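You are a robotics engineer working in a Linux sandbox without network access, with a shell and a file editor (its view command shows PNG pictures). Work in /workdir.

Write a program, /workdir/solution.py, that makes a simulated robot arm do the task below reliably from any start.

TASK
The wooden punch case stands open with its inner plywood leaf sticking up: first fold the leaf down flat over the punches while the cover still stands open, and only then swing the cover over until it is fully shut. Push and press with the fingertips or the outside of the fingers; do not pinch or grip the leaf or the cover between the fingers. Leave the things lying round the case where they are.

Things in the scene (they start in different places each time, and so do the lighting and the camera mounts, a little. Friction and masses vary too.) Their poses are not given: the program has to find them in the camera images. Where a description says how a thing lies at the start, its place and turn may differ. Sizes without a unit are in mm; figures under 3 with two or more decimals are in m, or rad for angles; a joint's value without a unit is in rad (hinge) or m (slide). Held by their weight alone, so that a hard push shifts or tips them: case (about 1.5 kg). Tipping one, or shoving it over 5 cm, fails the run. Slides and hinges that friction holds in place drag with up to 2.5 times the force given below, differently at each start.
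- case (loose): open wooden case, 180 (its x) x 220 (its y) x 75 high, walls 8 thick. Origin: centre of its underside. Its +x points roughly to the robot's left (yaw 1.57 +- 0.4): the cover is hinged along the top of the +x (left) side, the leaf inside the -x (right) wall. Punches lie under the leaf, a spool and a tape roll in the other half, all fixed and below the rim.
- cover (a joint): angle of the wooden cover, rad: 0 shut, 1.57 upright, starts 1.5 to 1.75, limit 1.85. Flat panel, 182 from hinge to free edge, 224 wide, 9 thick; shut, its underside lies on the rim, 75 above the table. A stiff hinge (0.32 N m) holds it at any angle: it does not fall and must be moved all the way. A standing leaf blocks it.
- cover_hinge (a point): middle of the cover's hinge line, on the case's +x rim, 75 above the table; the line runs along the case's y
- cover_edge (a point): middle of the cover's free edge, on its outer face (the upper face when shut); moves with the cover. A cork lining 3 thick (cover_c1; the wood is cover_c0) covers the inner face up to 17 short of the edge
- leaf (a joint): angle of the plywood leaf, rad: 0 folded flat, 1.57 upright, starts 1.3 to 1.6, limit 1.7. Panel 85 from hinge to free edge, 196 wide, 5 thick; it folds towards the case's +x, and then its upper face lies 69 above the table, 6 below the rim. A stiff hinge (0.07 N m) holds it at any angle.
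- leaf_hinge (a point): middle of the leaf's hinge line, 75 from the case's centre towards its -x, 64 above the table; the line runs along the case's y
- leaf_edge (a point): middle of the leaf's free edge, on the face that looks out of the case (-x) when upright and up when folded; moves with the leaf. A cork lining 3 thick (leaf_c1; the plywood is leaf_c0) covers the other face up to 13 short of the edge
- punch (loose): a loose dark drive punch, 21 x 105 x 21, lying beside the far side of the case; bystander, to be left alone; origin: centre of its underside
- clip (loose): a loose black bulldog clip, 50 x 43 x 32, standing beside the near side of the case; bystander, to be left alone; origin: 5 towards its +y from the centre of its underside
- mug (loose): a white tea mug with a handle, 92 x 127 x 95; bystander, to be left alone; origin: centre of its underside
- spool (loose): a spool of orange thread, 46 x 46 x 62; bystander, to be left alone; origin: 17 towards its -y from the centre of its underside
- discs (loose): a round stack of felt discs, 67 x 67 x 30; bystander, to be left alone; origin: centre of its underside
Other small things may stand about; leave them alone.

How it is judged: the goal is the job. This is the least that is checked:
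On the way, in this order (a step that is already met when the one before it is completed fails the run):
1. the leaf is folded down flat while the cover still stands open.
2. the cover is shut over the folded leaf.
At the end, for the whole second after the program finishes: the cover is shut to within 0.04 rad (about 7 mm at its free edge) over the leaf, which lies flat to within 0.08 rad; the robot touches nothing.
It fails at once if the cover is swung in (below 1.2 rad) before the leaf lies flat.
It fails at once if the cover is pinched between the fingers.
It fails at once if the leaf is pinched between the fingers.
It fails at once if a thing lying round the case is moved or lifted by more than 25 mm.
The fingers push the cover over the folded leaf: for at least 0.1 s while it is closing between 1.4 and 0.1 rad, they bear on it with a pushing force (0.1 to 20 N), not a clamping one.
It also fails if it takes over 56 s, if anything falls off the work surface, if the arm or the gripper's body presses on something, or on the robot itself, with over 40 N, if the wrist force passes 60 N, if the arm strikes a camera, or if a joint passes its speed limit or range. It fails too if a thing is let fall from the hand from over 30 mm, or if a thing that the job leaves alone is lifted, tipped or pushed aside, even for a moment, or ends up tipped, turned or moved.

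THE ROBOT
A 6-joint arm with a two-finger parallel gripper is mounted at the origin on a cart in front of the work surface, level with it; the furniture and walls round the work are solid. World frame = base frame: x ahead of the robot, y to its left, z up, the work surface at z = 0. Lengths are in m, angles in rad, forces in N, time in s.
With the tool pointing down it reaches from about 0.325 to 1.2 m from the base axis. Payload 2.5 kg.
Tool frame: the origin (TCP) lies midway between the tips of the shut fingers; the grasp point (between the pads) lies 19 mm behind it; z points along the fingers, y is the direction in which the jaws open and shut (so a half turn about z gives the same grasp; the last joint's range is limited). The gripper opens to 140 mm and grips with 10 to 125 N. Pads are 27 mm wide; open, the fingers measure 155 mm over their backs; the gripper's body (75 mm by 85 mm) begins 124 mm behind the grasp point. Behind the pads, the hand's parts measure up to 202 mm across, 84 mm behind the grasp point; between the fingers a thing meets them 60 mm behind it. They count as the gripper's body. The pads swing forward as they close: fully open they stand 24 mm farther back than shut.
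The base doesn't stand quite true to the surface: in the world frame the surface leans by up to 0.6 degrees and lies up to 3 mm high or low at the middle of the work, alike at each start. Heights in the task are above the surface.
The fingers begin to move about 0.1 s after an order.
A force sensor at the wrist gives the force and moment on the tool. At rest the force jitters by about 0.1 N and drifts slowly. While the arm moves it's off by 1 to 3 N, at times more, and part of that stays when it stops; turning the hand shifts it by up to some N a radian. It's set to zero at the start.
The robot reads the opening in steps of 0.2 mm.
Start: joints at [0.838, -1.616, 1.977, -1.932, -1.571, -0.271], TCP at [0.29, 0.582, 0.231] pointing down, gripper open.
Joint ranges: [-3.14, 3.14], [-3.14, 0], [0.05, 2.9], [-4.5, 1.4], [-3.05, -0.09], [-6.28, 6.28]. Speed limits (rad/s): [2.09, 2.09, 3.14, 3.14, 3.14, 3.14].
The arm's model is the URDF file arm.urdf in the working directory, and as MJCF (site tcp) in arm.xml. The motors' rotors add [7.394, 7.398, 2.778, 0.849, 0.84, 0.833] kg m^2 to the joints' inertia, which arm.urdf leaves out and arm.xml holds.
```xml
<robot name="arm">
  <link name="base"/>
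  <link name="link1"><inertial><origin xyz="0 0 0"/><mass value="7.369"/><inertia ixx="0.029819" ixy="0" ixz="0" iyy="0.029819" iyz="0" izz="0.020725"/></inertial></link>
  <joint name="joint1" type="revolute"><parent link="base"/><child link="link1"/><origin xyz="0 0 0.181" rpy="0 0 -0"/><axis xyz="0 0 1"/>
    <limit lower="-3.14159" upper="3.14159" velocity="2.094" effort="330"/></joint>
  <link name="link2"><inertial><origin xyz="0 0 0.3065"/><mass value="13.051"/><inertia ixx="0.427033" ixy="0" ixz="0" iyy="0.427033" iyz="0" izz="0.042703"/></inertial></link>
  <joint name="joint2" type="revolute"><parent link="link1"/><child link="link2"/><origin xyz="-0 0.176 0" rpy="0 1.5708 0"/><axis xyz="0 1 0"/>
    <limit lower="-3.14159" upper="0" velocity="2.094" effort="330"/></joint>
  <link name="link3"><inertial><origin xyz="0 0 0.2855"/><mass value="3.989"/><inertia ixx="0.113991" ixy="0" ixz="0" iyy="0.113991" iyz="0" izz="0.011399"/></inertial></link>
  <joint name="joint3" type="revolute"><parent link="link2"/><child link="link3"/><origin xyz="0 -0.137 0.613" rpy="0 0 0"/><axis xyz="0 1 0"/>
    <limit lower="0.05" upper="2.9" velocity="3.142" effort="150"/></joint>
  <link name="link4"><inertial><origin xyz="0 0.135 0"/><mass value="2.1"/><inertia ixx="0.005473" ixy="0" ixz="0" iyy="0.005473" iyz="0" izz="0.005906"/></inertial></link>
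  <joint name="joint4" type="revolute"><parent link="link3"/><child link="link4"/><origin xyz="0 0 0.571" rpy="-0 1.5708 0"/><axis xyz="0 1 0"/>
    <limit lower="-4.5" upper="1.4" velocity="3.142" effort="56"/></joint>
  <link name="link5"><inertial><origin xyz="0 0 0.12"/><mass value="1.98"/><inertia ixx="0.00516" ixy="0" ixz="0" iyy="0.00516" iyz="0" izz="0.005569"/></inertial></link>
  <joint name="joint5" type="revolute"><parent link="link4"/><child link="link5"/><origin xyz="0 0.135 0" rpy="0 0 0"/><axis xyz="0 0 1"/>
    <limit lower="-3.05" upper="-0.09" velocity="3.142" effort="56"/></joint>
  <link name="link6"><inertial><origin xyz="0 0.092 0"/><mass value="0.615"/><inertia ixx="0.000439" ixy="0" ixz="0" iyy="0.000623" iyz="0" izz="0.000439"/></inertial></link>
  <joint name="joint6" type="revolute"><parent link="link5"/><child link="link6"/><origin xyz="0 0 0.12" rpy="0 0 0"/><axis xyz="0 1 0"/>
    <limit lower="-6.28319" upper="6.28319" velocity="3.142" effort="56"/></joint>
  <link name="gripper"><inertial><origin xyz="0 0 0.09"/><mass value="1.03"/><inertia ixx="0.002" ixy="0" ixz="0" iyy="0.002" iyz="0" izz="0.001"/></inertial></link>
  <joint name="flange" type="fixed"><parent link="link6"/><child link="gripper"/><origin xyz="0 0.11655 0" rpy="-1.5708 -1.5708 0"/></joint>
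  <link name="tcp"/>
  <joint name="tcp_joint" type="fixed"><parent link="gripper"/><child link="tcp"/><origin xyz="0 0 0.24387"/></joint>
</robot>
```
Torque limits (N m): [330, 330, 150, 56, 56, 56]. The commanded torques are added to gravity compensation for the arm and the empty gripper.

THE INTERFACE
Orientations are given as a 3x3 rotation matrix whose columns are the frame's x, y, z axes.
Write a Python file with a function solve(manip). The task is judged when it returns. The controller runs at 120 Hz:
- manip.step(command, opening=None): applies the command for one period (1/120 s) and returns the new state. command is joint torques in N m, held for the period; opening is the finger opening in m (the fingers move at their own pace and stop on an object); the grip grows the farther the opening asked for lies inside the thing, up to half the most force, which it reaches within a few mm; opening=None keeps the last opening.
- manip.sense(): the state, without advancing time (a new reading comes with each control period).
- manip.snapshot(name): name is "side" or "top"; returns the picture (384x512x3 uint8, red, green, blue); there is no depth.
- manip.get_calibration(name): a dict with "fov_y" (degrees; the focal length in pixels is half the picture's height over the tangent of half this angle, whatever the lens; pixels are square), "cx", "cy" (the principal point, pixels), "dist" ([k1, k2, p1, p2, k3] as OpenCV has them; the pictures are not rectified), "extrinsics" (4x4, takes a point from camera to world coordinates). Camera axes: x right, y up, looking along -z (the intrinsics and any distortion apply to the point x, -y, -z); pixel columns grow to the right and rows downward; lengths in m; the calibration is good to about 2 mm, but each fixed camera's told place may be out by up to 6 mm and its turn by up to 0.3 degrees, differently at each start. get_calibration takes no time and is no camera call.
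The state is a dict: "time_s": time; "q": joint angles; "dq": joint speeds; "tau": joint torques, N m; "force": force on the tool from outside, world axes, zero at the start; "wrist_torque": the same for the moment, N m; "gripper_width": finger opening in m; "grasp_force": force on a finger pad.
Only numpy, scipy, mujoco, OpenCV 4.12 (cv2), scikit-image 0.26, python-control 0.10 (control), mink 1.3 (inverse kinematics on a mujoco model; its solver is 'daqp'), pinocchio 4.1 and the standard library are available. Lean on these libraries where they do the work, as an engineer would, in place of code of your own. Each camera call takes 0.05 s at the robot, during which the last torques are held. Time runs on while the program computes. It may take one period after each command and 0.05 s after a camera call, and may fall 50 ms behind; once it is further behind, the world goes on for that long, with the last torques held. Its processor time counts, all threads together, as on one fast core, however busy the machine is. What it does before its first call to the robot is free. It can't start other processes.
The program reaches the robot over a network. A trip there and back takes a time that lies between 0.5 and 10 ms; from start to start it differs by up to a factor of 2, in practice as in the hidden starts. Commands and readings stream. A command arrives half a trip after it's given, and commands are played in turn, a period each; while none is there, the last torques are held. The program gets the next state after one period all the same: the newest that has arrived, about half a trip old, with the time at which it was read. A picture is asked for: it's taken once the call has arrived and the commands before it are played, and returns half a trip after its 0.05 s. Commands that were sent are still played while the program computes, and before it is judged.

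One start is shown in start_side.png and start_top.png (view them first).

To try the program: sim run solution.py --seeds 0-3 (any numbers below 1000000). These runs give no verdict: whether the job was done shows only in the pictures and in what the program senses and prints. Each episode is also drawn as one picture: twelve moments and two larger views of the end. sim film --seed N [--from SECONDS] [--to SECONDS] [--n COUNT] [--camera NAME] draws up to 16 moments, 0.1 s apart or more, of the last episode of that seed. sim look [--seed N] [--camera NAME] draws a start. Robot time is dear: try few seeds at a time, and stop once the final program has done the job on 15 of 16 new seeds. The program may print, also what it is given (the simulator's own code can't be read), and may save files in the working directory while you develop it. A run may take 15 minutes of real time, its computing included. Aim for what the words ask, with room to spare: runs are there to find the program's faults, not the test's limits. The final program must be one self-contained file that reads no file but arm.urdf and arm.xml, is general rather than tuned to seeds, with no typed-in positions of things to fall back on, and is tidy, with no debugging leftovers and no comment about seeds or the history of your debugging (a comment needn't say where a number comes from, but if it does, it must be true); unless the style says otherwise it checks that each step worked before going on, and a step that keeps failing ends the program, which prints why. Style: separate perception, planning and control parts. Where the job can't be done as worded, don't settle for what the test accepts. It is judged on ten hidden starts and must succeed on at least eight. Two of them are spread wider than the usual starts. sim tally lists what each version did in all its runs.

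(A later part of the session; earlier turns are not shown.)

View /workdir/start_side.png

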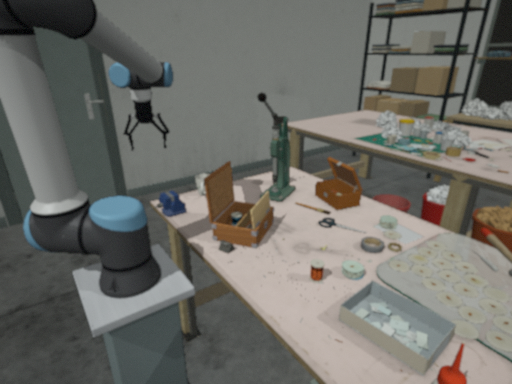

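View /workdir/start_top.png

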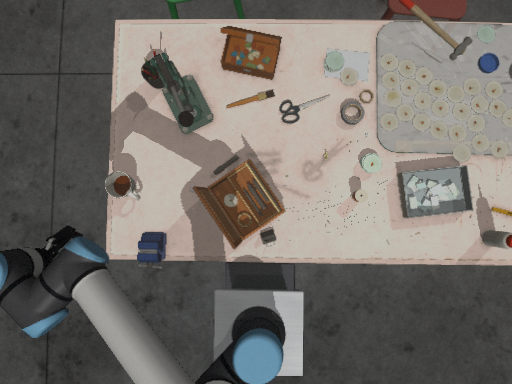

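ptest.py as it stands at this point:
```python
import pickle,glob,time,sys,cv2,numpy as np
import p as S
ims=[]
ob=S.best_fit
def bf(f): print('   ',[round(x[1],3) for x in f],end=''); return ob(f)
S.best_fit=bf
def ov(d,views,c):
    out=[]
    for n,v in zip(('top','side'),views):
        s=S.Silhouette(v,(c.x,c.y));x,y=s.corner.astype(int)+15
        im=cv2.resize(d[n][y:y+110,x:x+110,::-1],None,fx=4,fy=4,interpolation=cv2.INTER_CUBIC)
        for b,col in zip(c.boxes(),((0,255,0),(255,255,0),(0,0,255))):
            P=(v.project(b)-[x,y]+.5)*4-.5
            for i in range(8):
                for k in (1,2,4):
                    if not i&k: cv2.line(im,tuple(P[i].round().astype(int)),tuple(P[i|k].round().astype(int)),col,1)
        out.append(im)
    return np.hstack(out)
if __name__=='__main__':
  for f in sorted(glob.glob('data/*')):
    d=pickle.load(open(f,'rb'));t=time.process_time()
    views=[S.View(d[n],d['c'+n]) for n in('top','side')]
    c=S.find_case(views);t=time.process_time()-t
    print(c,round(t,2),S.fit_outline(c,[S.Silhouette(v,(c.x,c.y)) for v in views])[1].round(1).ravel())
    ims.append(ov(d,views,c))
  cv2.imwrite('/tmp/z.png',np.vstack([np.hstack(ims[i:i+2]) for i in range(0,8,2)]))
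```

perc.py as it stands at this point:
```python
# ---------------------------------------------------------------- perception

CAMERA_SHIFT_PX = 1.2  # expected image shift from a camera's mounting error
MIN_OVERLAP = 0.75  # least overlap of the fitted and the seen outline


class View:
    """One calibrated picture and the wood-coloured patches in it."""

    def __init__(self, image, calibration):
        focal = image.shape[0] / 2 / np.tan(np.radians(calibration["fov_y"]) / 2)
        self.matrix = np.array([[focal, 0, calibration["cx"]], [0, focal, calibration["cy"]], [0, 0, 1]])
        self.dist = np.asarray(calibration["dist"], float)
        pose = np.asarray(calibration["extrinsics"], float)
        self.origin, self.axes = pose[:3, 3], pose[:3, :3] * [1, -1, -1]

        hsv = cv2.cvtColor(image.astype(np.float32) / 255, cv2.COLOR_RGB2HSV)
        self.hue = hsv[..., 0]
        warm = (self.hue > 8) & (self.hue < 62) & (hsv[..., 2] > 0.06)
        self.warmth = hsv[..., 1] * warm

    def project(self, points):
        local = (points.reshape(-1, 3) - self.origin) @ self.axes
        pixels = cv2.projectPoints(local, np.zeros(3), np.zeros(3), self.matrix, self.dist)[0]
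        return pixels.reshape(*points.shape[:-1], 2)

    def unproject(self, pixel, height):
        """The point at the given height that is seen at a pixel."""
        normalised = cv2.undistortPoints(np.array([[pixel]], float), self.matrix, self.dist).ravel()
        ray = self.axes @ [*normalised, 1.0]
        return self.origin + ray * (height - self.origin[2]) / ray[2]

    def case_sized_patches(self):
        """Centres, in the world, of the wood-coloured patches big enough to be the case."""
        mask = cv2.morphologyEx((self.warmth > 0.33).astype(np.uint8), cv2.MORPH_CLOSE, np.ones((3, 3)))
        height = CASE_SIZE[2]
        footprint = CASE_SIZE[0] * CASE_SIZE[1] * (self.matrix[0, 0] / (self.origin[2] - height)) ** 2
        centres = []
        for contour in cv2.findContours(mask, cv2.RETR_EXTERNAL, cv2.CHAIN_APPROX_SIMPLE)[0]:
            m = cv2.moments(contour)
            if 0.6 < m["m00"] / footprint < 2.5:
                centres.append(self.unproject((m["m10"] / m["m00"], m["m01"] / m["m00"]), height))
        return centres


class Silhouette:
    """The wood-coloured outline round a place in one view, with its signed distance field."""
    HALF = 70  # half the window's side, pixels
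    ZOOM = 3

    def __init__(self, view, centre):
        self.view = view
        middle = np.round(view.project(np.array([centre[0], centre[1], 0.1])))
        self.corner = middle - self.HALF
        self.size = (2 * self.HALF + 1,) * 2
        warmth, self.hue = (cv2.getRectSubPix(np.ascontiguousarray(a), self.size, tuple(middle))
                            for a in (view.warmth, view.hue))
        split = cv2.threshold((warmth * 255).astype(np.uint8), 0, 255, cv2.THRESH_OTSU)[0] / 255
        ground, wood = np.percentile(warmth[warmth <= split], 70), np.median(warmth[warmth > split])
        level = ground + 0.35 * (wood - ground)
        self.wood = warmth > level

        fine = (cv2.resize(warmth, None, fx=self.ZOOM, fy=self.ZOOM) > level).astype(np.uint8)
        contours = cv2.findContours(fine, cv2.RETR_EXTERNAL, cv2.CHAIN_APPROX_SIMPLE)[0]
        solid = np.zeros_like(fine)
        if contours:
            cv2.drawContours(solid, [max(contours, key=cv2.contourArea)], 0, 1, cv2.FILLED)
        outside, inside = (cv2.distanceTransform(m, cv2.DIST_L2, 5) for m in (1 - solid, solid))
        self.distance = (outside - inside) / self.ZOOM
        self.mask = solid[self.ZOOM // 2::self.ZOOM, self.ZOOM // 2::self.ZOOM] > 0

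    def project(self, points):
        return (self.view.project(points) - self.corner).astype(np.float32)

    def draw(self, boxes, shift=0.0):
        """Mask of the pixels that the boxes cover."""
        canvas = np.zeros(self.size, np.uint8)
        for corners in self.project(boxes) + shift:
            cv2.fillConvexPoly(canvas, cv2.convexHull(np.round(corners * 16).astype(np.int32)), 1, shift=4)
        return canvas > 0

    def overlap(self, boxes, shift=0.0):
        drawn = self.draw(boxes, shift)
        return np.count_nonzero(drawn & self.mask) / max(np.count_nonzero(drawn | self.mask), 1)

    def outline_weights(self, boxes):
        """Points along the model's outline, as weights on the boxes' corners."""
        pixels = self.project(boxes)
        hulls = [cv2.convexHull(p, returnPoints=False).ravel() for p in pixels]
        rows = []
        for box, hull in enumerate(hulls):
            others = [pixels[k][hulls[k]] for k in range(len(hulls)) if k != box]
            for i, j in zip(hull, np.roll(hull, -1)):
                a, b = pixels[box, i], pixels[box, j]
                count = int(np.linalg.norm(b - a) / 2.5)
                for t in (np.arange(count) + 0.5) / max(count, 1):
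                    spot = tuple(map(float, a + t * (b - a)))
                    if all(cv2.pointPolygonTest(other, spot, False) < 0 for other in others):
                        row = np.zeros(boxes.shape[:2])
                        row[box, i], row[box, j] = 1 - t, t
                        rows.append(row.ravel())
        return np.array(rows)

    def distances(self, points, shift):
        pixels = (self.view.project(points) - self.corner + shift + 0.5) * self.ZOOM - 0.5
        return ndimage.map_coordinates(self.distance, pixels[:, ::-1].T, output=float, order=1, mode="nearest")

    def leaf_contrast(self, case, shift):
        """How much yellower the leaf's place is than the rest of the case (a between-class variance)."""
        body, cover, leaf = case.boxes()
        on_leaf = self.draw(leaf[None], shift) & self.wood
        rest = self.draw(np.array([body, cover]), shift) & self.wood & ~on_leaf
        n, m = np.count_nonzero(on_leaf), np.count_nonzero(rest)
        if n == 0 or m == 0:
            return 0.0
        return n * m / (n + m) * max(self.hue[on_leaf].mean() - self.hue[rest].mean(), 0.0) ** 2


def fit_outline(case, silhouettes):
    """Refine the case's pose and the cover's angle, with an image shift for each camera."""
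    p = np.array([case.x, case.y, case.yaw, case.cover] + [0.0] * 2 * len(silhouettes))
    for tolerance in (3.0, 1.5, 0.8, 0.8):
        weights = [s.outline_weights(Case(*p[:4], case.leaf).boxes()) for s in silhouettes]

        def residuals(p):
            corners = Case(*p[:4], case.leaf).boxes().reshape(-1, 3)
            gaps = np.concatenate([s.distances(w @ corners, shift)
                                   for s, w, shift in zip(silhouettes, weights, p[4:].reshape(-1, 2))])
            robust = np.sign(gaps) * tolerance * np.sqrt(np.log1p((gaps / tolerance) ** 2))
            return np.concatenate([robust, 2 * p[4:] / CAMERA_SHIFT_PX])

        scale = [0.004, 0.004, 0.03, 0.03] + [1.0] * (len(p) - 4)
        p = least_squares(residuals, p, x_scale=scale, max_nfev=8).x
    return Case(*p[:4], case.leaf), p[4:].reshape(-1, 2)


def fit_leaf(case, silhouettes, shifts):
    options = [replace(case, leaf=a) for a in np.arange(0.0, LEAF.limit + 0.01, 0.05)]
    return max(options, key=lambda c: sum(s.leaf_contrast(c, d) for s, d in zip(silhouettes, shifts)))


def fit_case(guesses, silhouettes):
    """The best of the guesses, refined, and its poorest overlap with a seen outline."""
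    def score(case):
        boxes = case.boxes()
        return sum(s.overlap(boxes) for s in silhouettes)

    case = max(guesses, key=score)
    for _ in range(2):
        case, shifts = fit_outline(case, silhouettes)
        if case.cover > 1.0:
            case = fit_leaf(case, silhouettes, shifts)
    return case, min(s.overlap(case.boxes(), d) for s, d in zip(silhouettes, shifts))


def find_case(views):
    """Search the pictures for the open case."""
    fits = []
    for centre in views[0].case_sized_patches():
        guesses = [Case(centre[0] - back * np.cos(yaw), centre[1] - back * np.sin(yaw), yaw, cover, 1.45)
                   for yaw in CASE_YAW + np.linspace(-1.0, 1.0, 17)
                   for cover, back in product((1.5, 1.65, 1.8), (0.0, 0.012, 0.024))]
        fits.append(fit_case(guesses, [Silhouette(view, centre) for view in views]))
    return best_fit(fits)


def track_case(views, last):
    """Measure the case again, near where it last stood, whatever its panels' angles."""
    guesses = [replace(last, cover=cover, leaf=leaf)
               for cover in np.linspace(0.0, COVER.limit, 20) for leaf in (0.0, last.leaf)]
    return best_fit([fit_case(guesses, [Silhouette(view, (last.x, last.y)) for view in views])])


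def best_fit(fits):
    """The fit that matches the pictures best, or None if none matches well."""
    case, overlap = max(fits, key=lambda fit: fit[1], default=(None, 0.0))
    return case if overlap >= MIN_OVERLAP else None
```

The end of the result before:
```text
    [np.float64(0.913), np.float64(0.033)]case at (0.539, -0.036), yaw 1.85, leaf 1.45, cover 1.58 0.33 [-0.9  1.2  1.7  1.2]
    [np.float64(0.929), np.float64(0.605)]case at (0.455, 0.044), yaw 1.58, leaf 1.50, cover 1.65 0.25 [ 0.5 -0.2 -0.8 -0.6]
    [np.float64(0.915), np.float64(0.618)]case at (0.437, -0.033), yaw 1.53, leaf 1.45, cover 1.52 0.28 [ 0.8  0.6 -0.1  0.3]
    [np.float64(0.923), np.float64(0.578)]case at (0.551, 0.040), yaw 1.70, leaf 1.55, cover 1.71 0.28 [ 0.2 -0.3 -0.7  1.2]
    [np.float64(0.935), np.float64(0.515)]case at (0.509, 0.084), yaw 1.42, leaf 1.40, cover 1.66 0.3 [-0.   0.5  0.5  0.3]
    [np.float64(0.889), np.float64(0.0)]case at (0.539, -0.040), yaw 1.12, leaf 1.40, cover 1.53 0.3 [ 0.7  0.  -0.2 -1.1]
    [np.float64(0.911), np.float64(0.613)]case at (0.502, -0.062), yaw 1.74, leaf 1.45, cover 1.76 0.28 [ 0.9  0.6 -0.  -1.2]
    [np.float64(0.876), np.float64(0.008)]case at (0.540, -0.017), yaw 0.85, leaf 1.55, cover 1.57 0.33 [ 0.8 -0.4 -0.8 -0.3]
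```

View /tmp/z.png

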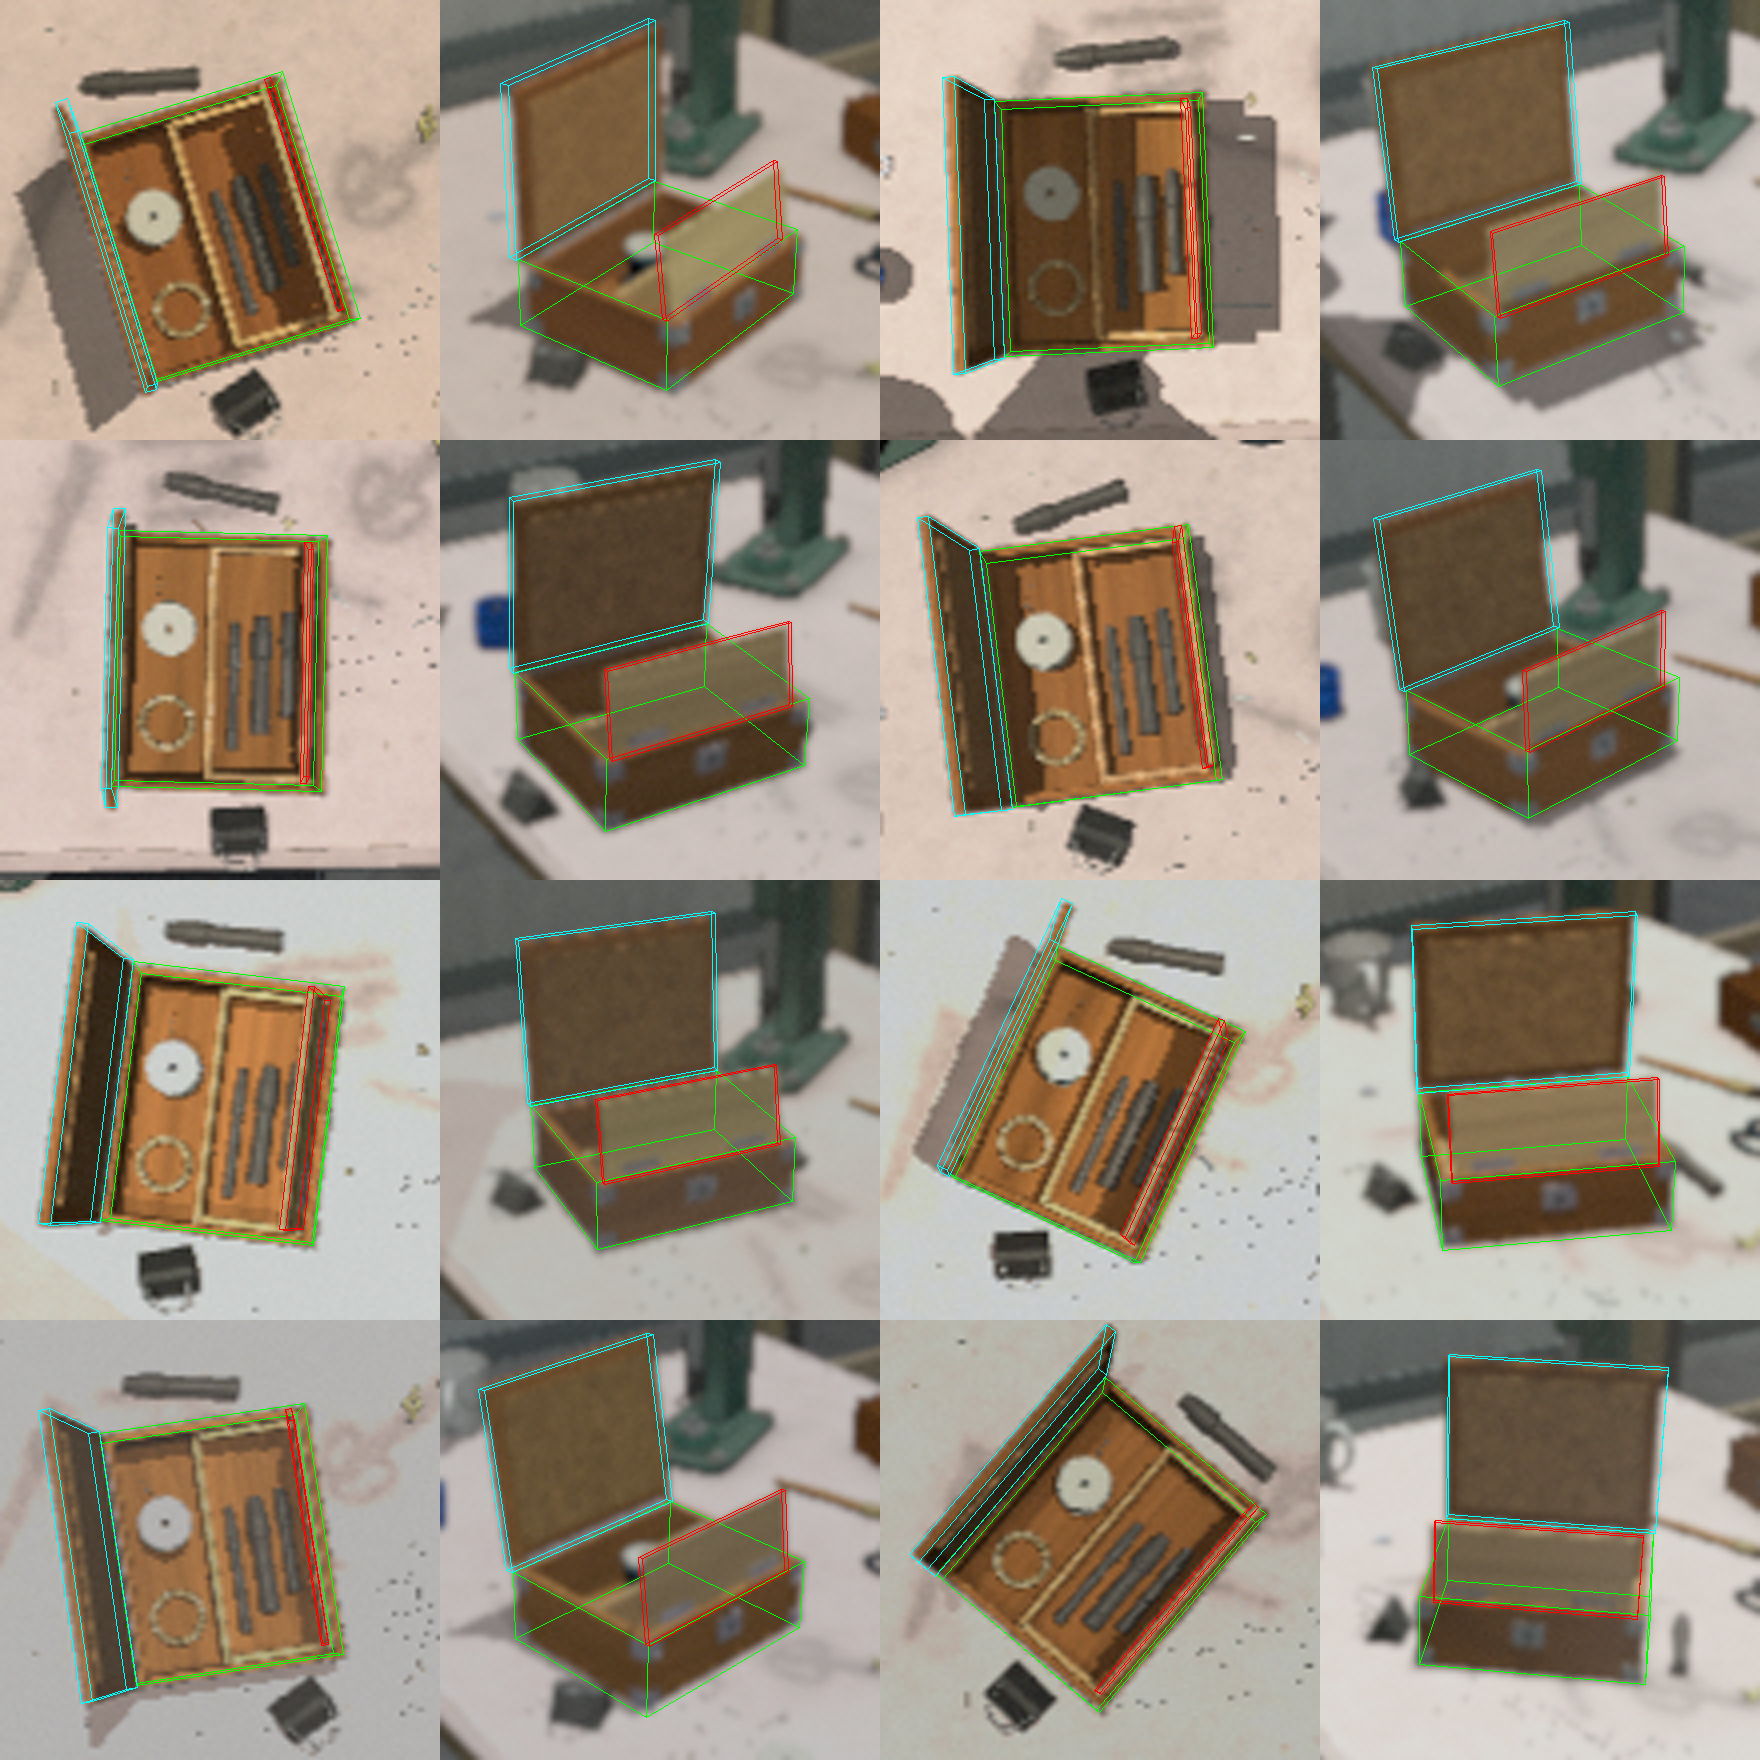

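```bash
cd /workdir; python - <<'E'
s=open('perc.py').read()
s=s.replace("centre[1], 0.1])))","centre[1], CASE_SIZE[2] / 2])))")
s=s.replace("""            cv2.drawContours(solid, [max(contours, key=cv2.contourArea)], 0, 1, cv2.FILLED)
""","""            spot = (self.HALF * self.ZOOM,) * 2
            large = sorted(contours, key=cv2.contourArea)[-3:]
            cv2.drawContours(solid, [max(large, key=lambda c: cv2.pointPolygonTest(c, spot, True))], 0, 1, cv2.FILLED)
""").replace("HALF = 70 ","HALF = 80 ")
open('perc.py','w').write(s)
E
cat > plan.py <<'E'
# ------------------------------------------------------------------ planning

TIP_HALF = np.array([0.0135, 0.0075])  # half size of the shut fingertips along tool x and y
TRAVEL_HEIGHT = 0.33  # clears the upright cover
STANDOFF = 0.025  # gap to a panel's face before the push
PRESS_REACH = 0.014  # the final press spans this far above and below the flat panel's face
WRIST_LENGTH = 0.36  # from the fingertips to the wrist's centre
WRIST_REACH = 0.36  # the hand leans back until its wrist is about this far ahead of the base
MAX_LEAN = 0.5
SPEED_LIMITS = np.array([2.09, 2.09, 3.14, 3.14, 3.14, 3.14])


@dataclass(frozen=True)
class Stroke:
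    """How a panel is pushed. Radii and pitches are given at the panel angles in `angles`.

    The contact slides towards the hinge on the way, so that the fingers' friction presses the
    case on to the table instead of lifting it. Pitch leans the hand towards the case's +x.
    """
    panel: Panel
    angles: tuple
    radii: tuple
    pitches: tuple
    press_force: float  # well above the most that the hinge's friction can resist
    flat_within: float  # angle below which the pictures confirm that the panel is down


FOLD_LEAF = Stroke(LEAF, (0.0, 0.8, 1.7), (0.064, 0.068, 0.073), (0.03, -0.12, -0.30), 8.0, 0.30)
SHUT_COVER = Stroke(COVER, (0.0, 0.9, 1.85), (0.148, 0.150, 0.170), (-0.10, 0.0, 0.26), 12.0, 0.10)


@dataclass(frozen=True)
class Path:
    """A joint-space curve over 0..1 and the time to take over it."""
    curve: CubicSpline
    duration: float


@dataclass(frozen=True)
class Push:
    """The moves that lay one panel flat."""
    approach: Path
    descend: Path
    swing: Path
    press: Path
    flat_height: float  # height of the TCP when it rests on the flat panel


class Kinematics:
    def __init__(self, model):
        self.configuration = mink.Configuration(model)
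        self.task = mink.FrameTask("tcp", "site", position_cost=1.0, orientation_cost=0.3)
        self.limits = [mink.ConfigurationLimit(model)]

    def pose(self, q):
        self.configuration.update(q)
        frame = self.configuration.get_transform_frame_to_world("tcp", "site")
        return frame.translation().copy(), frame.rotation().as_matrix()

    def solve(self, position, rotation, q):
        self.configuration.update(q)
        self.task.set_target(mink.SE3.from_rotation_and_translation(mink.SO3.from_matrix(rotation), position))
        for _ in range(30):
            if np.linalg.norm(self.task.compute_error(self.configuration)) < 2e-5:
                return self.configuration.q.copy()
            step = mink.solve_ik(self.configuration, [self.task], 1.0, "daqp", 1e-8, limits=self.limits)
            self.configuration.integrate_inplace(step, 1.0)
        raise Failure(f"the arm cannot reach {np.round(position, 3)}")


class Planner:
    def __init__(self, model, home):
        self.kinematics = Kinematics(model)
        self.home = home
        self.home_pose = self.kinematics.pose(home)

    def push(self, case, stroke):
        """From home to behind the panel, round its hinge, and down on to its stop."""
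        panel = stroke.panel
        lean = self.lean(case, panel)
        start = min(getattr(case, panel.name) + 0.05, panel.limit)
        end = np.arcsin(PRESS_REACH / stroke.radii[0])

        def pose(angle, gap=0.0):
            return self.contact_pose(case, stroke, lean, angle, gap)

        angles = np.linspace(start, end, 24)
        gaps = STANDOFF * np.clip(1 - np.arange(len(angles)) / 3, 0, 1)
        arc = [pose(start, STANDOFF)]
        arc += [pose(start, STANDOFF / 2)] + [pose(a) for a in angles]
        flat, upright = pose(0.0)
        above = (np.array([*arc[0][0][:2], TRAVEL_HEIGHT]), arc[0][1])

        approach = self.through(self.home, self.travel(self.home_pose, above), 0.30)
        descend = self.through(approach.curve(1.0), line(above, arc[0]), 0.14)
        swing = self.through(descend.curve(1.0), arc, 0.055)
        press = self.through(swing.curve(1.0), line(arc[-1], (flat - [0, 0, PRESS_REACH], upright)), 0.012)
        return Push(approach, descend, swing, press, flat[2])

    def withdraw(self, q, away):
        """Off the panel along `away`, up to the travel height, and home."""
        position, rotation = self.kinematics.pose(q)
        clear = (position + STANDOFF * away, rotation)
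        above = (np.array([*clear[0][:2], max(TRAVEL_HEIGHT, clear[0][2] + 0.02)]), rotation)
        rise = self.through(q, line((position, rotation), clear, 3)[:-1] + line(clear, above), 0.16)
        return rise, self.through(rise.curve(1.0), self.travel(self.home_pose, above)[::-1], 0.30)

    @staticmethod
    def lean(case, panel):
        """Lean along the hinge, towards the base: it keeps the hand off tall things beyond the case."""
        ahead = case.to_world(np.array([panel.hinge_x, 0.0, 0.0]))[0]
        return float(np.clip((ahead - WRIST_REACH) / WRIST_LENGTH, 0.0, MAX_LEAN))

    def contact_pose(self, case, stroke, lean, angle, gap):
        """Tool pose with the fingertips' leading edge `gap` off the panel's face, jaws along the hinge."""
        panel = stroke.panel
        radius = np.interp(angle, stroke.angles, stroke.radii)
        pitch = np.interp(angle, stroke.angles, stroke.pitches)
        down = np.diag([-1.0, 1.0, -1.0])
        if (case.rotation @ down)[:, 1] @ self.home_pose[1][:, 1] < 0:
            down = np.diag([1.0, -1.0, -1.0])
        tool = Rotation.from_euler("xy", [-lean, pitch]).as_matrix() @ down
        leading = -np.sign(tool[:, :2].T @ panel.normal(angle)) * TIP_HALF
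        tcp = panel.point(angle, radius, panel.thickness + gap) - tool[:, :2] @ leading
        return case.to_world(tcp), case.rotation @ tool

    @staticmethod
    def travel(low, high):
        """A line between two poses that gains its height in the first part of the way."""
        poses = line(low, high, 16)
        for share, (position, _) in zip(np.linspace(0, 1, len(poses)), poses):
            position[2] = high[0][2] + (low[0][2] - high[0][2]) * max(1 - share / 0.5, 0.0) ** 2
        return poses

    def through(self, q, poses, speed):
        """The joint path from q through the poses, at a mean TCP speed that the joints can keep."""
        joints = [q]
        for position, rotation in poses[1:]:
            joints.append(self.kinematics.solve(position, rotation, joints[-1]))
        run = np.r_[0.0, np.cumsum(np.linalg.norm(np.diff([p for p, _ in poses], axis=0), axis=1))]
        curve = CubicSpline(run / run[-1], joints)
        slope = np.abs(curve(np.linspace(0, 1, 50), 1)) / SPEED_LIMITS
        return Path(curve, max(run[-1] / speed, 3.5 * slope.max(), 0.7))


def line(first, last, count=8):
    """Evenly spaced poses from one to another."""
    shares = np.linspace(0, 1, count)
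    rotations = Slerp([0, 1], Rotation.from_matrix([first[1], last[1]]))(shares).as_matrix()
    return [(first[0] + s * (last[0] - first[0]), r) for s, r in zip(shares, rotations)]


E
sed -i '/gaps = STANDOFF/d; /^        arc = \[pose(start, STANDOFF)\]$/d; s/        arc += \[pose(start, STANDOFF \/ 2)\] + /        arc = [pose(start, STANDOFF), pose(start, STANDOFF \/ 2)] + /' plan.py
cat > ctl.py <<'E'
# ------------------------------------------------------------------- control

PERIOD = 1 / 120
STIFFNESS, DAMPING, INTEGRAL = 260.0, 27.0, 700.0  # per unit inertia
MAX_INTEGRAL = np.array([12.0, 12.0, 8.0, 3.0, 3.0, 3.0])  # N m
TORQUE_LIMITS = np.array([330.0, 330.0, 150.0, 56.0, 56.0, 56.0])
SHUT = 0.001  # finger opening, too narrow for either panel
BRAKING_TIME = 0.05


class Arm:
    """Computed-torque tracking with a filtered wrist force."""

    def __init__(self, manip, model):
        self.manip, self.model, self.data = manip, model, mujoco.MjData(model)
        self.model.opt.gravity[:] = 0.0  # the robot adds gravity compensation itself
        self.inertia = np.zeros((6, 6))
        self.state = manip.sense()
        self.target = np.array(self.state["q"])
        self.integral = np.zeros(6)
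        self.force = np.zeros(3)
        self.force_zero = np.zeros(3)

    @property
    def load(self):
        """The force on the tool since the last tare."""
        return self.force - self.force_zero

    @property
    def tcp(self):
        return self.data.site("tcp").xpos.copy()

    def step(self, q, dq=0.0, ddq=0.0):
        self.target = q
        self.data.qpos[:], self.data.qvel[:] = self.state["q"], self.state["dq"]
        mujoco.mj_forward(self.model, self.data)
        error = q - self.data.qpos
        wanted = ddq + STIFFNESS * error + DAMPING * (dq - self.data.qvel)
        self.integral = np.clip(self.integral + self.weigh(INTEGRAL * PERIOD * error), -MAX_INTEGRAL, MAX_INTEGRAL)
        torque = self.weigh(wanted) + self.data.qfrc_bias + self.integral
        self.state = self.manip.step(np.clip(torque, -TORQUE_LIMITS, TORQUE_LIMITS), SHUT)
        self.force += 0.35 * (self.state["force"] - self.force)

    def weigh(self, acceleration):
        torque = np.zeros(6)
        mujoco.mj_mulM(self.model, self.data, torque, acceleration)
        return torque

    def hold(self, seconds):
        for _ in range(round(seconds / PERIOD)):
            self.step(self.target)

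    def tare(self):
        self.hold(0.15)
        self.force_zero = self.force.copy()

    def rest(self):
        """Settle and drop the torques, so that the arm stays put while no commands come."""
        self.hold(0.3)
        self.integral[:] = 0.0
        for _ in range(3):
            self.state = self.manip.step(np.zeros(6))

    def follow(self, path, force_limit):
        """Track a path. Brakes and returns False if the load passes the limit before its end."""
        clock, rate, stopped = 0.0, 1.0, False
        while clock < path.duration and rate > 0.0:
            stopped = stopped or np.linalg.norm(self.load) > force_limit
            if stopped:
                rate = max(rate - PERIOD / BRAKING_TIME, 0.0)
            clock = min(clock + rate * PERIOD, path.duration)
            s, ds, dds = progress(clock, path.duration)
            ds, dds = ds * rate, dds * rate ** 2
            slope = path.curve(s, 1)
            self.step(path.curve(s), slope * ds, slope * dds + path.curve(s, 2) * ds ** 2)
        return not stopped


def progress(time, duration):
    """Share of a path done, with its two derivatives: an even pace between sine-shaped ramps."""
    ramp = min(0.7, duration / 2)
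    pace = 1 / (duration - ramp)
    t = min(time, duration - time)
    if t < ramp:
        phase = np.pi * t / ramp
        s, ds, dds = (t - ramp / np.pi * np.sin(phase)) / 2, (1 - np.cos(phase)) / 2, np.pi / ramp * np.sin(phase) / 2
    else:
        s, ds, dds = t - ramp / 2, 1.0, 0.0
    if time <= duration / 2:
        return pace * s, pace * ds, pace * dds
    return 1 - pace * s, pace * ds, -pace * dds


# ------------------------------------------------------------------- the job

BUMP_FORCE = 12.0  # ends a move that should touch nothing
JAM_FORCE = 16.0  # ends a swing
HEIGHT_TOLERANCE = 0.008  # of a flat panel's face, for the table's lean and height
TIME_LIMIT = 56.0
ATTEMPT_TIME = 17.0
ATTEMPTS = 2


class Job:
    def __init__(self, manip):
        model = mujoco.MjModel.from_xml_path("arm.xml")
        self.manip = manip
        self.arm = Arm(manip, model)
        self.planner = Planner(model, self.arm.target)

    def run(self):
        case = self.look(find_case)
        print(f"found the {case}")
        for stroke in (FOLD_LEAF, SHUT_COVER):
            case = self.lay_flat(case, stroke)
        print("the leaf is folded and the cover is shut")

    def look(self, measure):
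        for _ in range(3):
            self.arm.rest()
            case = measure([View(self.manip.snapshot(name), self.manip.get_calibration(name))
                            for name in ("top", "side")])
            if case is not None:
                return case
        raise Failure("nothing in the pictures matches the case")

    def lay_flat(self, case, stroke):
        """Push a panel down until both touch and sight say that it lies flat."""
        name = stroke.panel.name
        for _ in range(ATTEMPTS):
            if self.arm.state["time_s"] > TIME_LIMIT - ATTEMPT_TIME:
                raise Failure(f"no time is left to push the {name}")
            fault = self.push(case, stroke)
            case = self.look(lambda views: track_case(views, case))
            if fault is None and getattr(case, name) > stroke.flat_within:
                fault = "it does not look flat"
            print(f"pushed the {name}: {fault or 'flat'}; {case}")
            if fault is None:
                return case
        raise Failure(f"the {name} would not go flat: {fault}")

    def push(self, case, stroke):
        """One push from home and back. Returns what went wrong, or None."""
        plan = self.planner.push(case, stroke)
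        self.move(plan.approach)
        fault = self.swing_and_press(plan, stroke)
        away = np.array([0.0, 0.0, 1.0])
        if np.linalg.norm(self.arm.load) > stroke.press_force / 2:
            away = self.arm.load / np.linalg.norm(self.arm.load)
        self.arm.hold(0.1)
        rise, travel = self.planner.withdraw(self.arm.target, away)
        self.move(rise, 2 * JAM_FORCE)
        self.move(travel)
        return fault

    def swing_and_press(self, plan, stroke):
        arm = self.arm
        arm.tare()
        if not arm.follow(plan.descend, stroke.press_force):
            return "the fingers met something on the way down"
        arm.tare()
        if not arm.follow(plan.swing, JAM_FORCE):
            return "it jammed"
        if arm.follow(plan.press, stroke.press_force):
            return "the fingers felt no stop"
        above = arm.tcp[2] - plan.flat_height
        if abs(above) > HEIGHT_TOLERANCE:
            return f"it stopped {1000 * above:+.0f} mm from flat"
        return None

    def move(self, path, force_limit=BUMP_FORCE):
        if not self.arm.follow(path, force_limit):
            raise Failure("the hand ran into something")


def solve(manip):
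    job = Job(manip)
    try:
        job.run()
    except Failure as failure:
        print(f"stopped: {failure}")
    job.arm.rest()
E
cat head.py perc.py plan.py ctl.py > solution.py; cp solution.py p.py; python ptest.py
cat > clear.py <<'E'
import numpy as np,mujoco,time,itertools
import solution as S
m=mujoco.MjModel.from_xml_path('arm.xml');d=mujoco.MjData(m)
home=np.array([0.838,-1.616,1.977,-1.932,-1.571,-0.271]);P=S.Planner(m,home);print(P.home_pose)
def seg(a,b,n=10):return np.linspace(a,b,n)
def parts(q):
    d.qpos[:]=q;mujoco.mj_kinematics(m,d)
    def w(b,p):return d.body(b).xpos+d.body(b).xmat.reshape(3,3)@p
    t=lambda p:w('gripper',np.array(p)+[0,0,.24387])
    return dict(up=(seg(w('link2',[0,0,0]),w('link2',[0,0,.613]),25),.065),sh=(seg(w('link1',[0,0,0.02]),w('link1',[0,.22,0.02])),.095),
     fore=(seg(w('link3',[0,0,0]),w('link3',[0,0,.571]),25),.05),w1=(seg(w('link4',[0,-.05,0]),w('link4',[0,.135,0])),.05),
     w2=(seg(w('link5',[0,0,-.06]),w('link5',[0,0,.12])),.05),w3=(seg(w('link6',[0,-.06,0]),w('link6',[0,.116,0])),.05),
     body=(seg(t([0,0,-.244]),t([0,0,-.14])),.05),kn=(seg(t([0,-.045,-.11]),t([0,.045,-.11])),.025))
def dist(a,b):return np.linalg.norm(a[0][:,None]-b[0][None],axis=2).min()-a[1]-b[1]
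press=[(seg([.655,.185,.496],[.76,.24,.38]),.025),(seg([.75,.225,.38],[.75,.225,.1]),.05)]
for x,y,yaw in itertools.product((.39,.44,.55,.59),(-.09,.04,.12),(.8,1.2,1.57,2.3)):
    c=S.Case(x,y,yaw,1.75,1.6);out=''
    for st in(S.FOLD_LEAF,S.SHUT_COVER):
        t=time.process_time();pl=P.push(c,st);t1=time.process_time()-t;wd=P.withdraw(pl.press.curve(.5),np.array([0,0,1.]));t=time.process_time()-t-t1
        ps=[pl.approach,pl.descend,pl.swing,pl.press,*wd];a=b=9;q3=0
        for p in ps:
            for s in np.linspace(0,1,14):
                k=parts(p.curve(s));q3=max(q3,p.curve(s)[2])
                a=min(a,*[dist(k[n],o) for n in k for o in press]);b=min(b,*[dist(k[n],k[o]) for n in('w1','w2','w3','body','kn') for o in('up','sh')])
        out+=' | press %.3f self %.3f q3 %.2f T %.1f cpu %.2f %.2f'%(a,b,q3,sum(p.duration for p in ps),t1,t)
    print(x,y,yaw,out)
print([round(p.duration,1) for p in ps])
E
python clear.py
```

```text
    [np.float64(0.912), np.float64(0.601)]case at (0.539, -0.036), yaw 1.85, leaf 1.45, cover 1.58 0.33 [-0.9  1.2  1.7  1.2]
    [np.float64(0.929), np.float64(0.61)]case at (0.455, 0.044), yaw 1.58, leaf 1.50, cover 1.65 0.29 [ 0.5 -0.2 -0.8 -0.6]
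    [np.float64(0.915), np.float64(0.613)]case at (0.437, -0.033), yaw 1.53, leaf 1.45, cover 1.52 0.29 [ 0.8  0.6 -0.1  0.3]
    [np.float64(0.924), np.float64(0.609)]case at (0.551, 0.040), yaw 1.70, leaf 1.55, cover 1.71 0.29 [ 0.2 -0.3 -0.7  1.2]
    [np.float64(0.937), np.float64(0.517)]case at (0.509, 0.084), yaw 1.42, leaf 1.40, cover 1.66 0.31 [-0.   0.5  0.5  0.3]
    [np.float64(0.898), np.float64(0.555)]case at (0.539, -0.040), yaw 1.12, leaf 1.40, cover 1.53 0.33 [ 0.7  0.1 -0.2 -1.1]
    [np.float64(0.91), np.float64(0.534)]case at (0.502, -0.062), yaw 1.74, leaf 1.50, cover 1.76 0.33 [ 0.9  0.6 -0.  -1.2]
    [np.float64(0.882), np.float64(0.615)]case at (0.540, -0.017), yaw 0.85, leaf 1.55, cover 1.57 0.31 [ 0.7 -0.4 -0.8 -0.4]
(array([0.28986283, 0.58207977, 0.23129264]), array([[ 4.45553703e-01,  8.95255168e-01,  2.86013072e-04],
       [ 8.95255203e-01, -4.45553724e-01,  8.04706133e-06],
       [ 1.34638363e-04,  2.52469293e-04, -9.99999959e-01]]))
0.39 -0.09 0.8  | press 0.238 self 0.101 q3 2.58 T 17.7 cpu 0.02 0.01 | press 0.078 self 0.040 q3 2.74 T 16.5 cpu 0.01 0.01
0.39 -0.09 1.2  | press 0.224 self 0.135 q3 2.57 T 16.5 cpu 0.01 0.01 | press 0.141 self 0.093 q3 2.65 T 16.1 cpu 0.01 0.01
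0.39 -0.09 1.57  | press 0.219 self 0.111 q3 2.61 T 16.2 cpu 0.01 0.01 | press 0.189 self 0.152 q3 2.54 T 15.8 cpu 0.01 0.01
0.39 -0.09 2.3  | press 0.182 self 0.110 q3 2.62 T 16.0 cpu 0.01 0.01 | press 0.198 self 0.119 q3 2.50 T 19.0 cpu 0.01 0.01
0.39 0.04 0.8  | press 0.228 self 0.010 q3 2.60 T 16.2 cpu 0.01 0.00 | press 0.069 self 0.031 q3 2.76 T 15.2 cpu 0.01 0.00
0.39 0.04 1.2  | press 0.211 self 0.116 q3 2.59 T 15.0 cpu 0.01 0.01 | press 0.123 self 0.069 q3 2.69 T 14.9 cpu 0.01 0.00
0.39 0.04 1.57  | press 0.204 self 0.101 q3 2.63 T 14.6 cpu 0.01 0.00 | press 0.186 self 0.124 q3 2.60 T 14.4 cpu 0.01 0.01
0.39 0.04 2.3  | press 0.160 self 0.081 q3 2.67 T 14.9 cpu 0.01 0.00 | press 0.180 self 0.169 q3 2.48 T 16.0 cpu 0.01 0.01
0.39 0.12 0.8  | press 0.209 self -0.015 q3 2.62 T 15.3 cpu 0.01 0.00 | press 0.085 self 0.040 q3 2.73 T 14.4 cpu 0.01 0.00
0.39 0.12 1.2  | press 0.199 self 0.087 q3 2.57 T 14.0 cpu 0.01 0.01 | press 0.154 self 0.067 q3 2.69 T 14.2 cpu 0.01 0.00
0.39 0.12 1.57  | press 0.191 self 0.111 q3 2.61 T 13.7 cpu 0.01 0.00 | press 0.197 self 0.120 q3 2.60 T 13.7 cpu 0.01 0.00
0.39 0.12 2.3  | press 0.144 self 0.078 q3 2.67 T 14.3 cpu 0.01 0.00 | press 0.165 self 0.184 q3 2.47 T 15.0 cpu 0.01 0.00
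0.44 -0.09 0.8  | press 0.209 self 0.140 q3 2.55 T 16.5 cpu 0.01 0.00 | press 0.051 self 0.008 q3 2.78 T 16.0 cpu 0.01 0.01
0.44 -0.09 1.2  | press 0.202 self 0.116 q3 2.59 T 16.2 cpu 0.01 0.00 | press 0.110 self 0.064 q3 2.69 T 16.0 cpu 0.01 0.01
0.44 -0.09 1.57  | press 0.198 self 0.094 q3 2.63 T 16.2 cpu 0.01 0.01 | press 0.158 self 0.135 q3 2.56 T 15.9 cpu 0.01 0.01
0.44 -0.09 2.3  | press 0.164 self 0.121 q3 2.59 T 16.3 cpu 0.01 0.01 | press 0.167 self 0.162 q3 2.49 T 17.7 cpu 0.01 0.01
0.44 0.04 0.8  | press 0.191 self 0.070 q3 2.61 T 14.9 cpu 0.01 0.00 | press 0.035 self 0.010 q3 2.77 T 14.7 cpu 0.01 0.00
0.44 0.04 1.2  | press 0.183 self 0.111 q3 2.60 T 14.6 cpu 0.01 0.00 | press 0.092 self 0.041 q3 2.73 T 14.8 cpu 0.01 0.01
0.44 0.04 1.57  | press 0.179 self 0.081 q3 2.65 T 14.6 cpu 0.01 0.01 | press 0.154 self 0.102 q3 2.62 T 14.6 cpu 0.01 0.01
0.44 0.04 2.3  | press 0.139 self 0.079 q3 2.66 T 15.0 cpu 0.01 0.01 | press 0.141 self 0.205 q3 2.43 T 15.9 cpu 0.01 0.01
0.44 0.12 0.8  | press 0.173 self 0.062 q3 2.64 T 14.0 cpu 0.01 0.01 | press 0.064 self 0.034 q3 2.73 T 13.8 cpu 0.01 0.01
0.44 0.12 1.2  | press 0.167 self 0.119 q3 2.58 T 13.7 cpu 0.01 0.01 | press 0.131 self 0.044 q3 2.71 T 14.1 cpu 0.01 0.01
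0.44 0.12 1.57  | press 0.161 self 0.091 q3 2.63 T 13.7 cpu 0.01 0.01 | press 0.169 self 0.097 q3 2.63 T 13.8 cpu 0.01 0.00
0.44 0.12 2.3  | press 0.120 self 0.069 q3 2.68 T 14.4 cpu 0.01 0.01 | press 0.120 self 0.205 q3 2.42 T 15.1 cpu 0.01 0.01
0.55 -0.09 0.8  | press 0.156 self 0.087 q3 2.64 T 14.8 cpu 0.01 0.01 | press -0.038 self 0.061 q3 2.68 T 15.1 cpu 0.01 0.01
0.55 -0.09 1.2  | press 0.155 self 0.086 q3 2.63 T 15.4 cpu 0.01 0.01 | press 0.037 self 0.064 q3 2.67 T 15.4 cpu 0.01 0.01
0.55 -0.09 1.57  | press 0.152 self 0.073 q3 2.66 T 15.9 cpu 0.01 0.01 | press 0.091 self 0.104 q3 2.60 T 15.8 cpu 0.01 0.01
0.55 -0.09 2.3  | press 0.118 self 0.173 q3 2.49 T 15.7 cpu 0.01 0.01 | press 0.123 self 0.159 q3 2.53 T 17.7 cpu 0.01 0.01
0.55 0.04 0.8  | press 0.121 self 0.055 q3 2.69 T 13.4 cpu 0.01 0.00 | press -0.032 self 0.073 q3 2.66 T 14.0 cpu 0.01 0.01
0.55 0.04 1.2  | press 0.125 self 0.083 q3 2.65 T 13.9 cpu 0.01 0.01 | press 0.025 self 0.051 q3 2.69 T 14.3 cpu 0.01 0.00
0.55 0.04 1.57  | press 0.122 self 0.060 q3 2.68 T 14.4 cpu 0.01 0.01 | press 0.086 self 0.069 q3 2.66 T 14.7 cpu 0.01 0.01
0.55 0.04 2.3  | press 0.084 self 0.127 q3 2.57 T 14.5 cpu 0.01 0.01 | press 0.088 self 0.159 q3 2.51 T 16.5 cpu 0.01 0.01
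0.55 0.12 0.8  | press 0.091 self 0.052 q3 2.70 T 12.6 cpu 0.01 0.01 | press 0.003 self 0.100 q3 2.61 T 13.5 cpu 0.01 0.01
0.55 0.12 1.2  | press 0.098 self 0.065 q3 2.67 T 13.0 cpu 0.01 0.01 | press 0.081 self 0.065 q3 2.67 T 13.7 cpu 0.01 0.01
0.55 0.12 1.57  | press 0.096 self 0.073 q3 2.66 T 13.5 cpu 0.01 0.00 | press 0.108 self 0.068 q3 2.66 T 14.0 cpu 0.01 0.00
0.55 0.12 2.3  | press 0.060 self 0.115 q3 2.58 T 13.9 cpu 0.01 0.01 | press 0.062 self 0.180 q3 2.47 T 15.7 cpu 0.01 0.01
0.59 -0.09 0.8  | press 0.136 self 0.064 q3 2.67 T 14.3 cpu 0.01 0.00 | press -0.068 self 0.100 q3 2.61 T 14.9 cpu 0.01 0.01
0.59 -0.09 1.2  | press 0.133 self 0.108 q3 2.60 T 14.9 cpu 0.01 0.01 | press 0.003 self 0.101 q3 2.61 T 15.2 cpu 0.01 0.01
0.59 -0.09 1.57  | press 0.128 self 0.112 q3 2.59 T 15.3 cpu 0.01 0.01 | press 0.059 self 0.138 q3 2.54 T 15.4 cpu 0.01 0.01
0.59 -0.09 2.3  | press 0.098 self 0.199 q3 2.43 T 15.3 cpu 0.01 0.01 | press 0.108 self 0.148 q3 2.55 T 17.8 cpu 0.01 0.01
0.59 0.04 0.8  | press 0.094 self 0.040 q3 2.71 T 13.0 cpu 0.01 0.00 | press -0.051 self 0.111 q3 2.59 T 14.0 cpu 0.01 0.00
0.59 0.04 1.2  | press 0.100 self 0.087 q3 2.63 T 13.4 cpu 0.01 0.00 | press -0.005 self 0.090 q3 2.63 T 14.2 cpu 0.01 0.00
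0.59 0.04 1.57  | press 0.094 self 0.100 q3 2.61 T 13.8 cpu 0.01 0.00 | press 0.056 self 0.107 q3 2.60 T 14.3 cpu 0.01 0.01
0.59 0.04 2.3  | press 0.063 self 0.163 q3 2.50 T 14.2 cpu 0.01 0.01 | press 0.072 self 0.140 q3 2.54 T 16.5 cpu 0.01 0.01
0.59 0.12 0.8  | press 0.063 self 0.047 q3 2.70 T 12.2 cpu 0.01 0.00 | press -0.026 self 0.136 q3 2.55 T 13.6 cpu 0.01 0.00
0.59 0.12 1.2  | press 0.070 self 0.072 q3 2.66 T 12.7 cpu 0.01 0.00 | press 0.043 self 0.103 q3 2.60 T 13.6 cpu 0.01 0.00
0.59 0.12 1.57  | press 0.065 self 0.113 q3 2.59 T 13.0 cpu 0.01 0.00 | press 0.078 self 0.107 q3 2.60 T 13.8 cpu 0.01 0.00
0.59 0.12 2.3  | press 0.039 self 0.153 q3 2.52 T 13.7 cpu 0.01 0.00 | press 0.045 self 0.157 q3 2.50 T 15.8 cpu 0.01 0.00
[np.float64(3.0), np.float64(0.7), np.float64(5.2), np.float64(2.3), np.float64(1.5), np.float64(3.0)]
```

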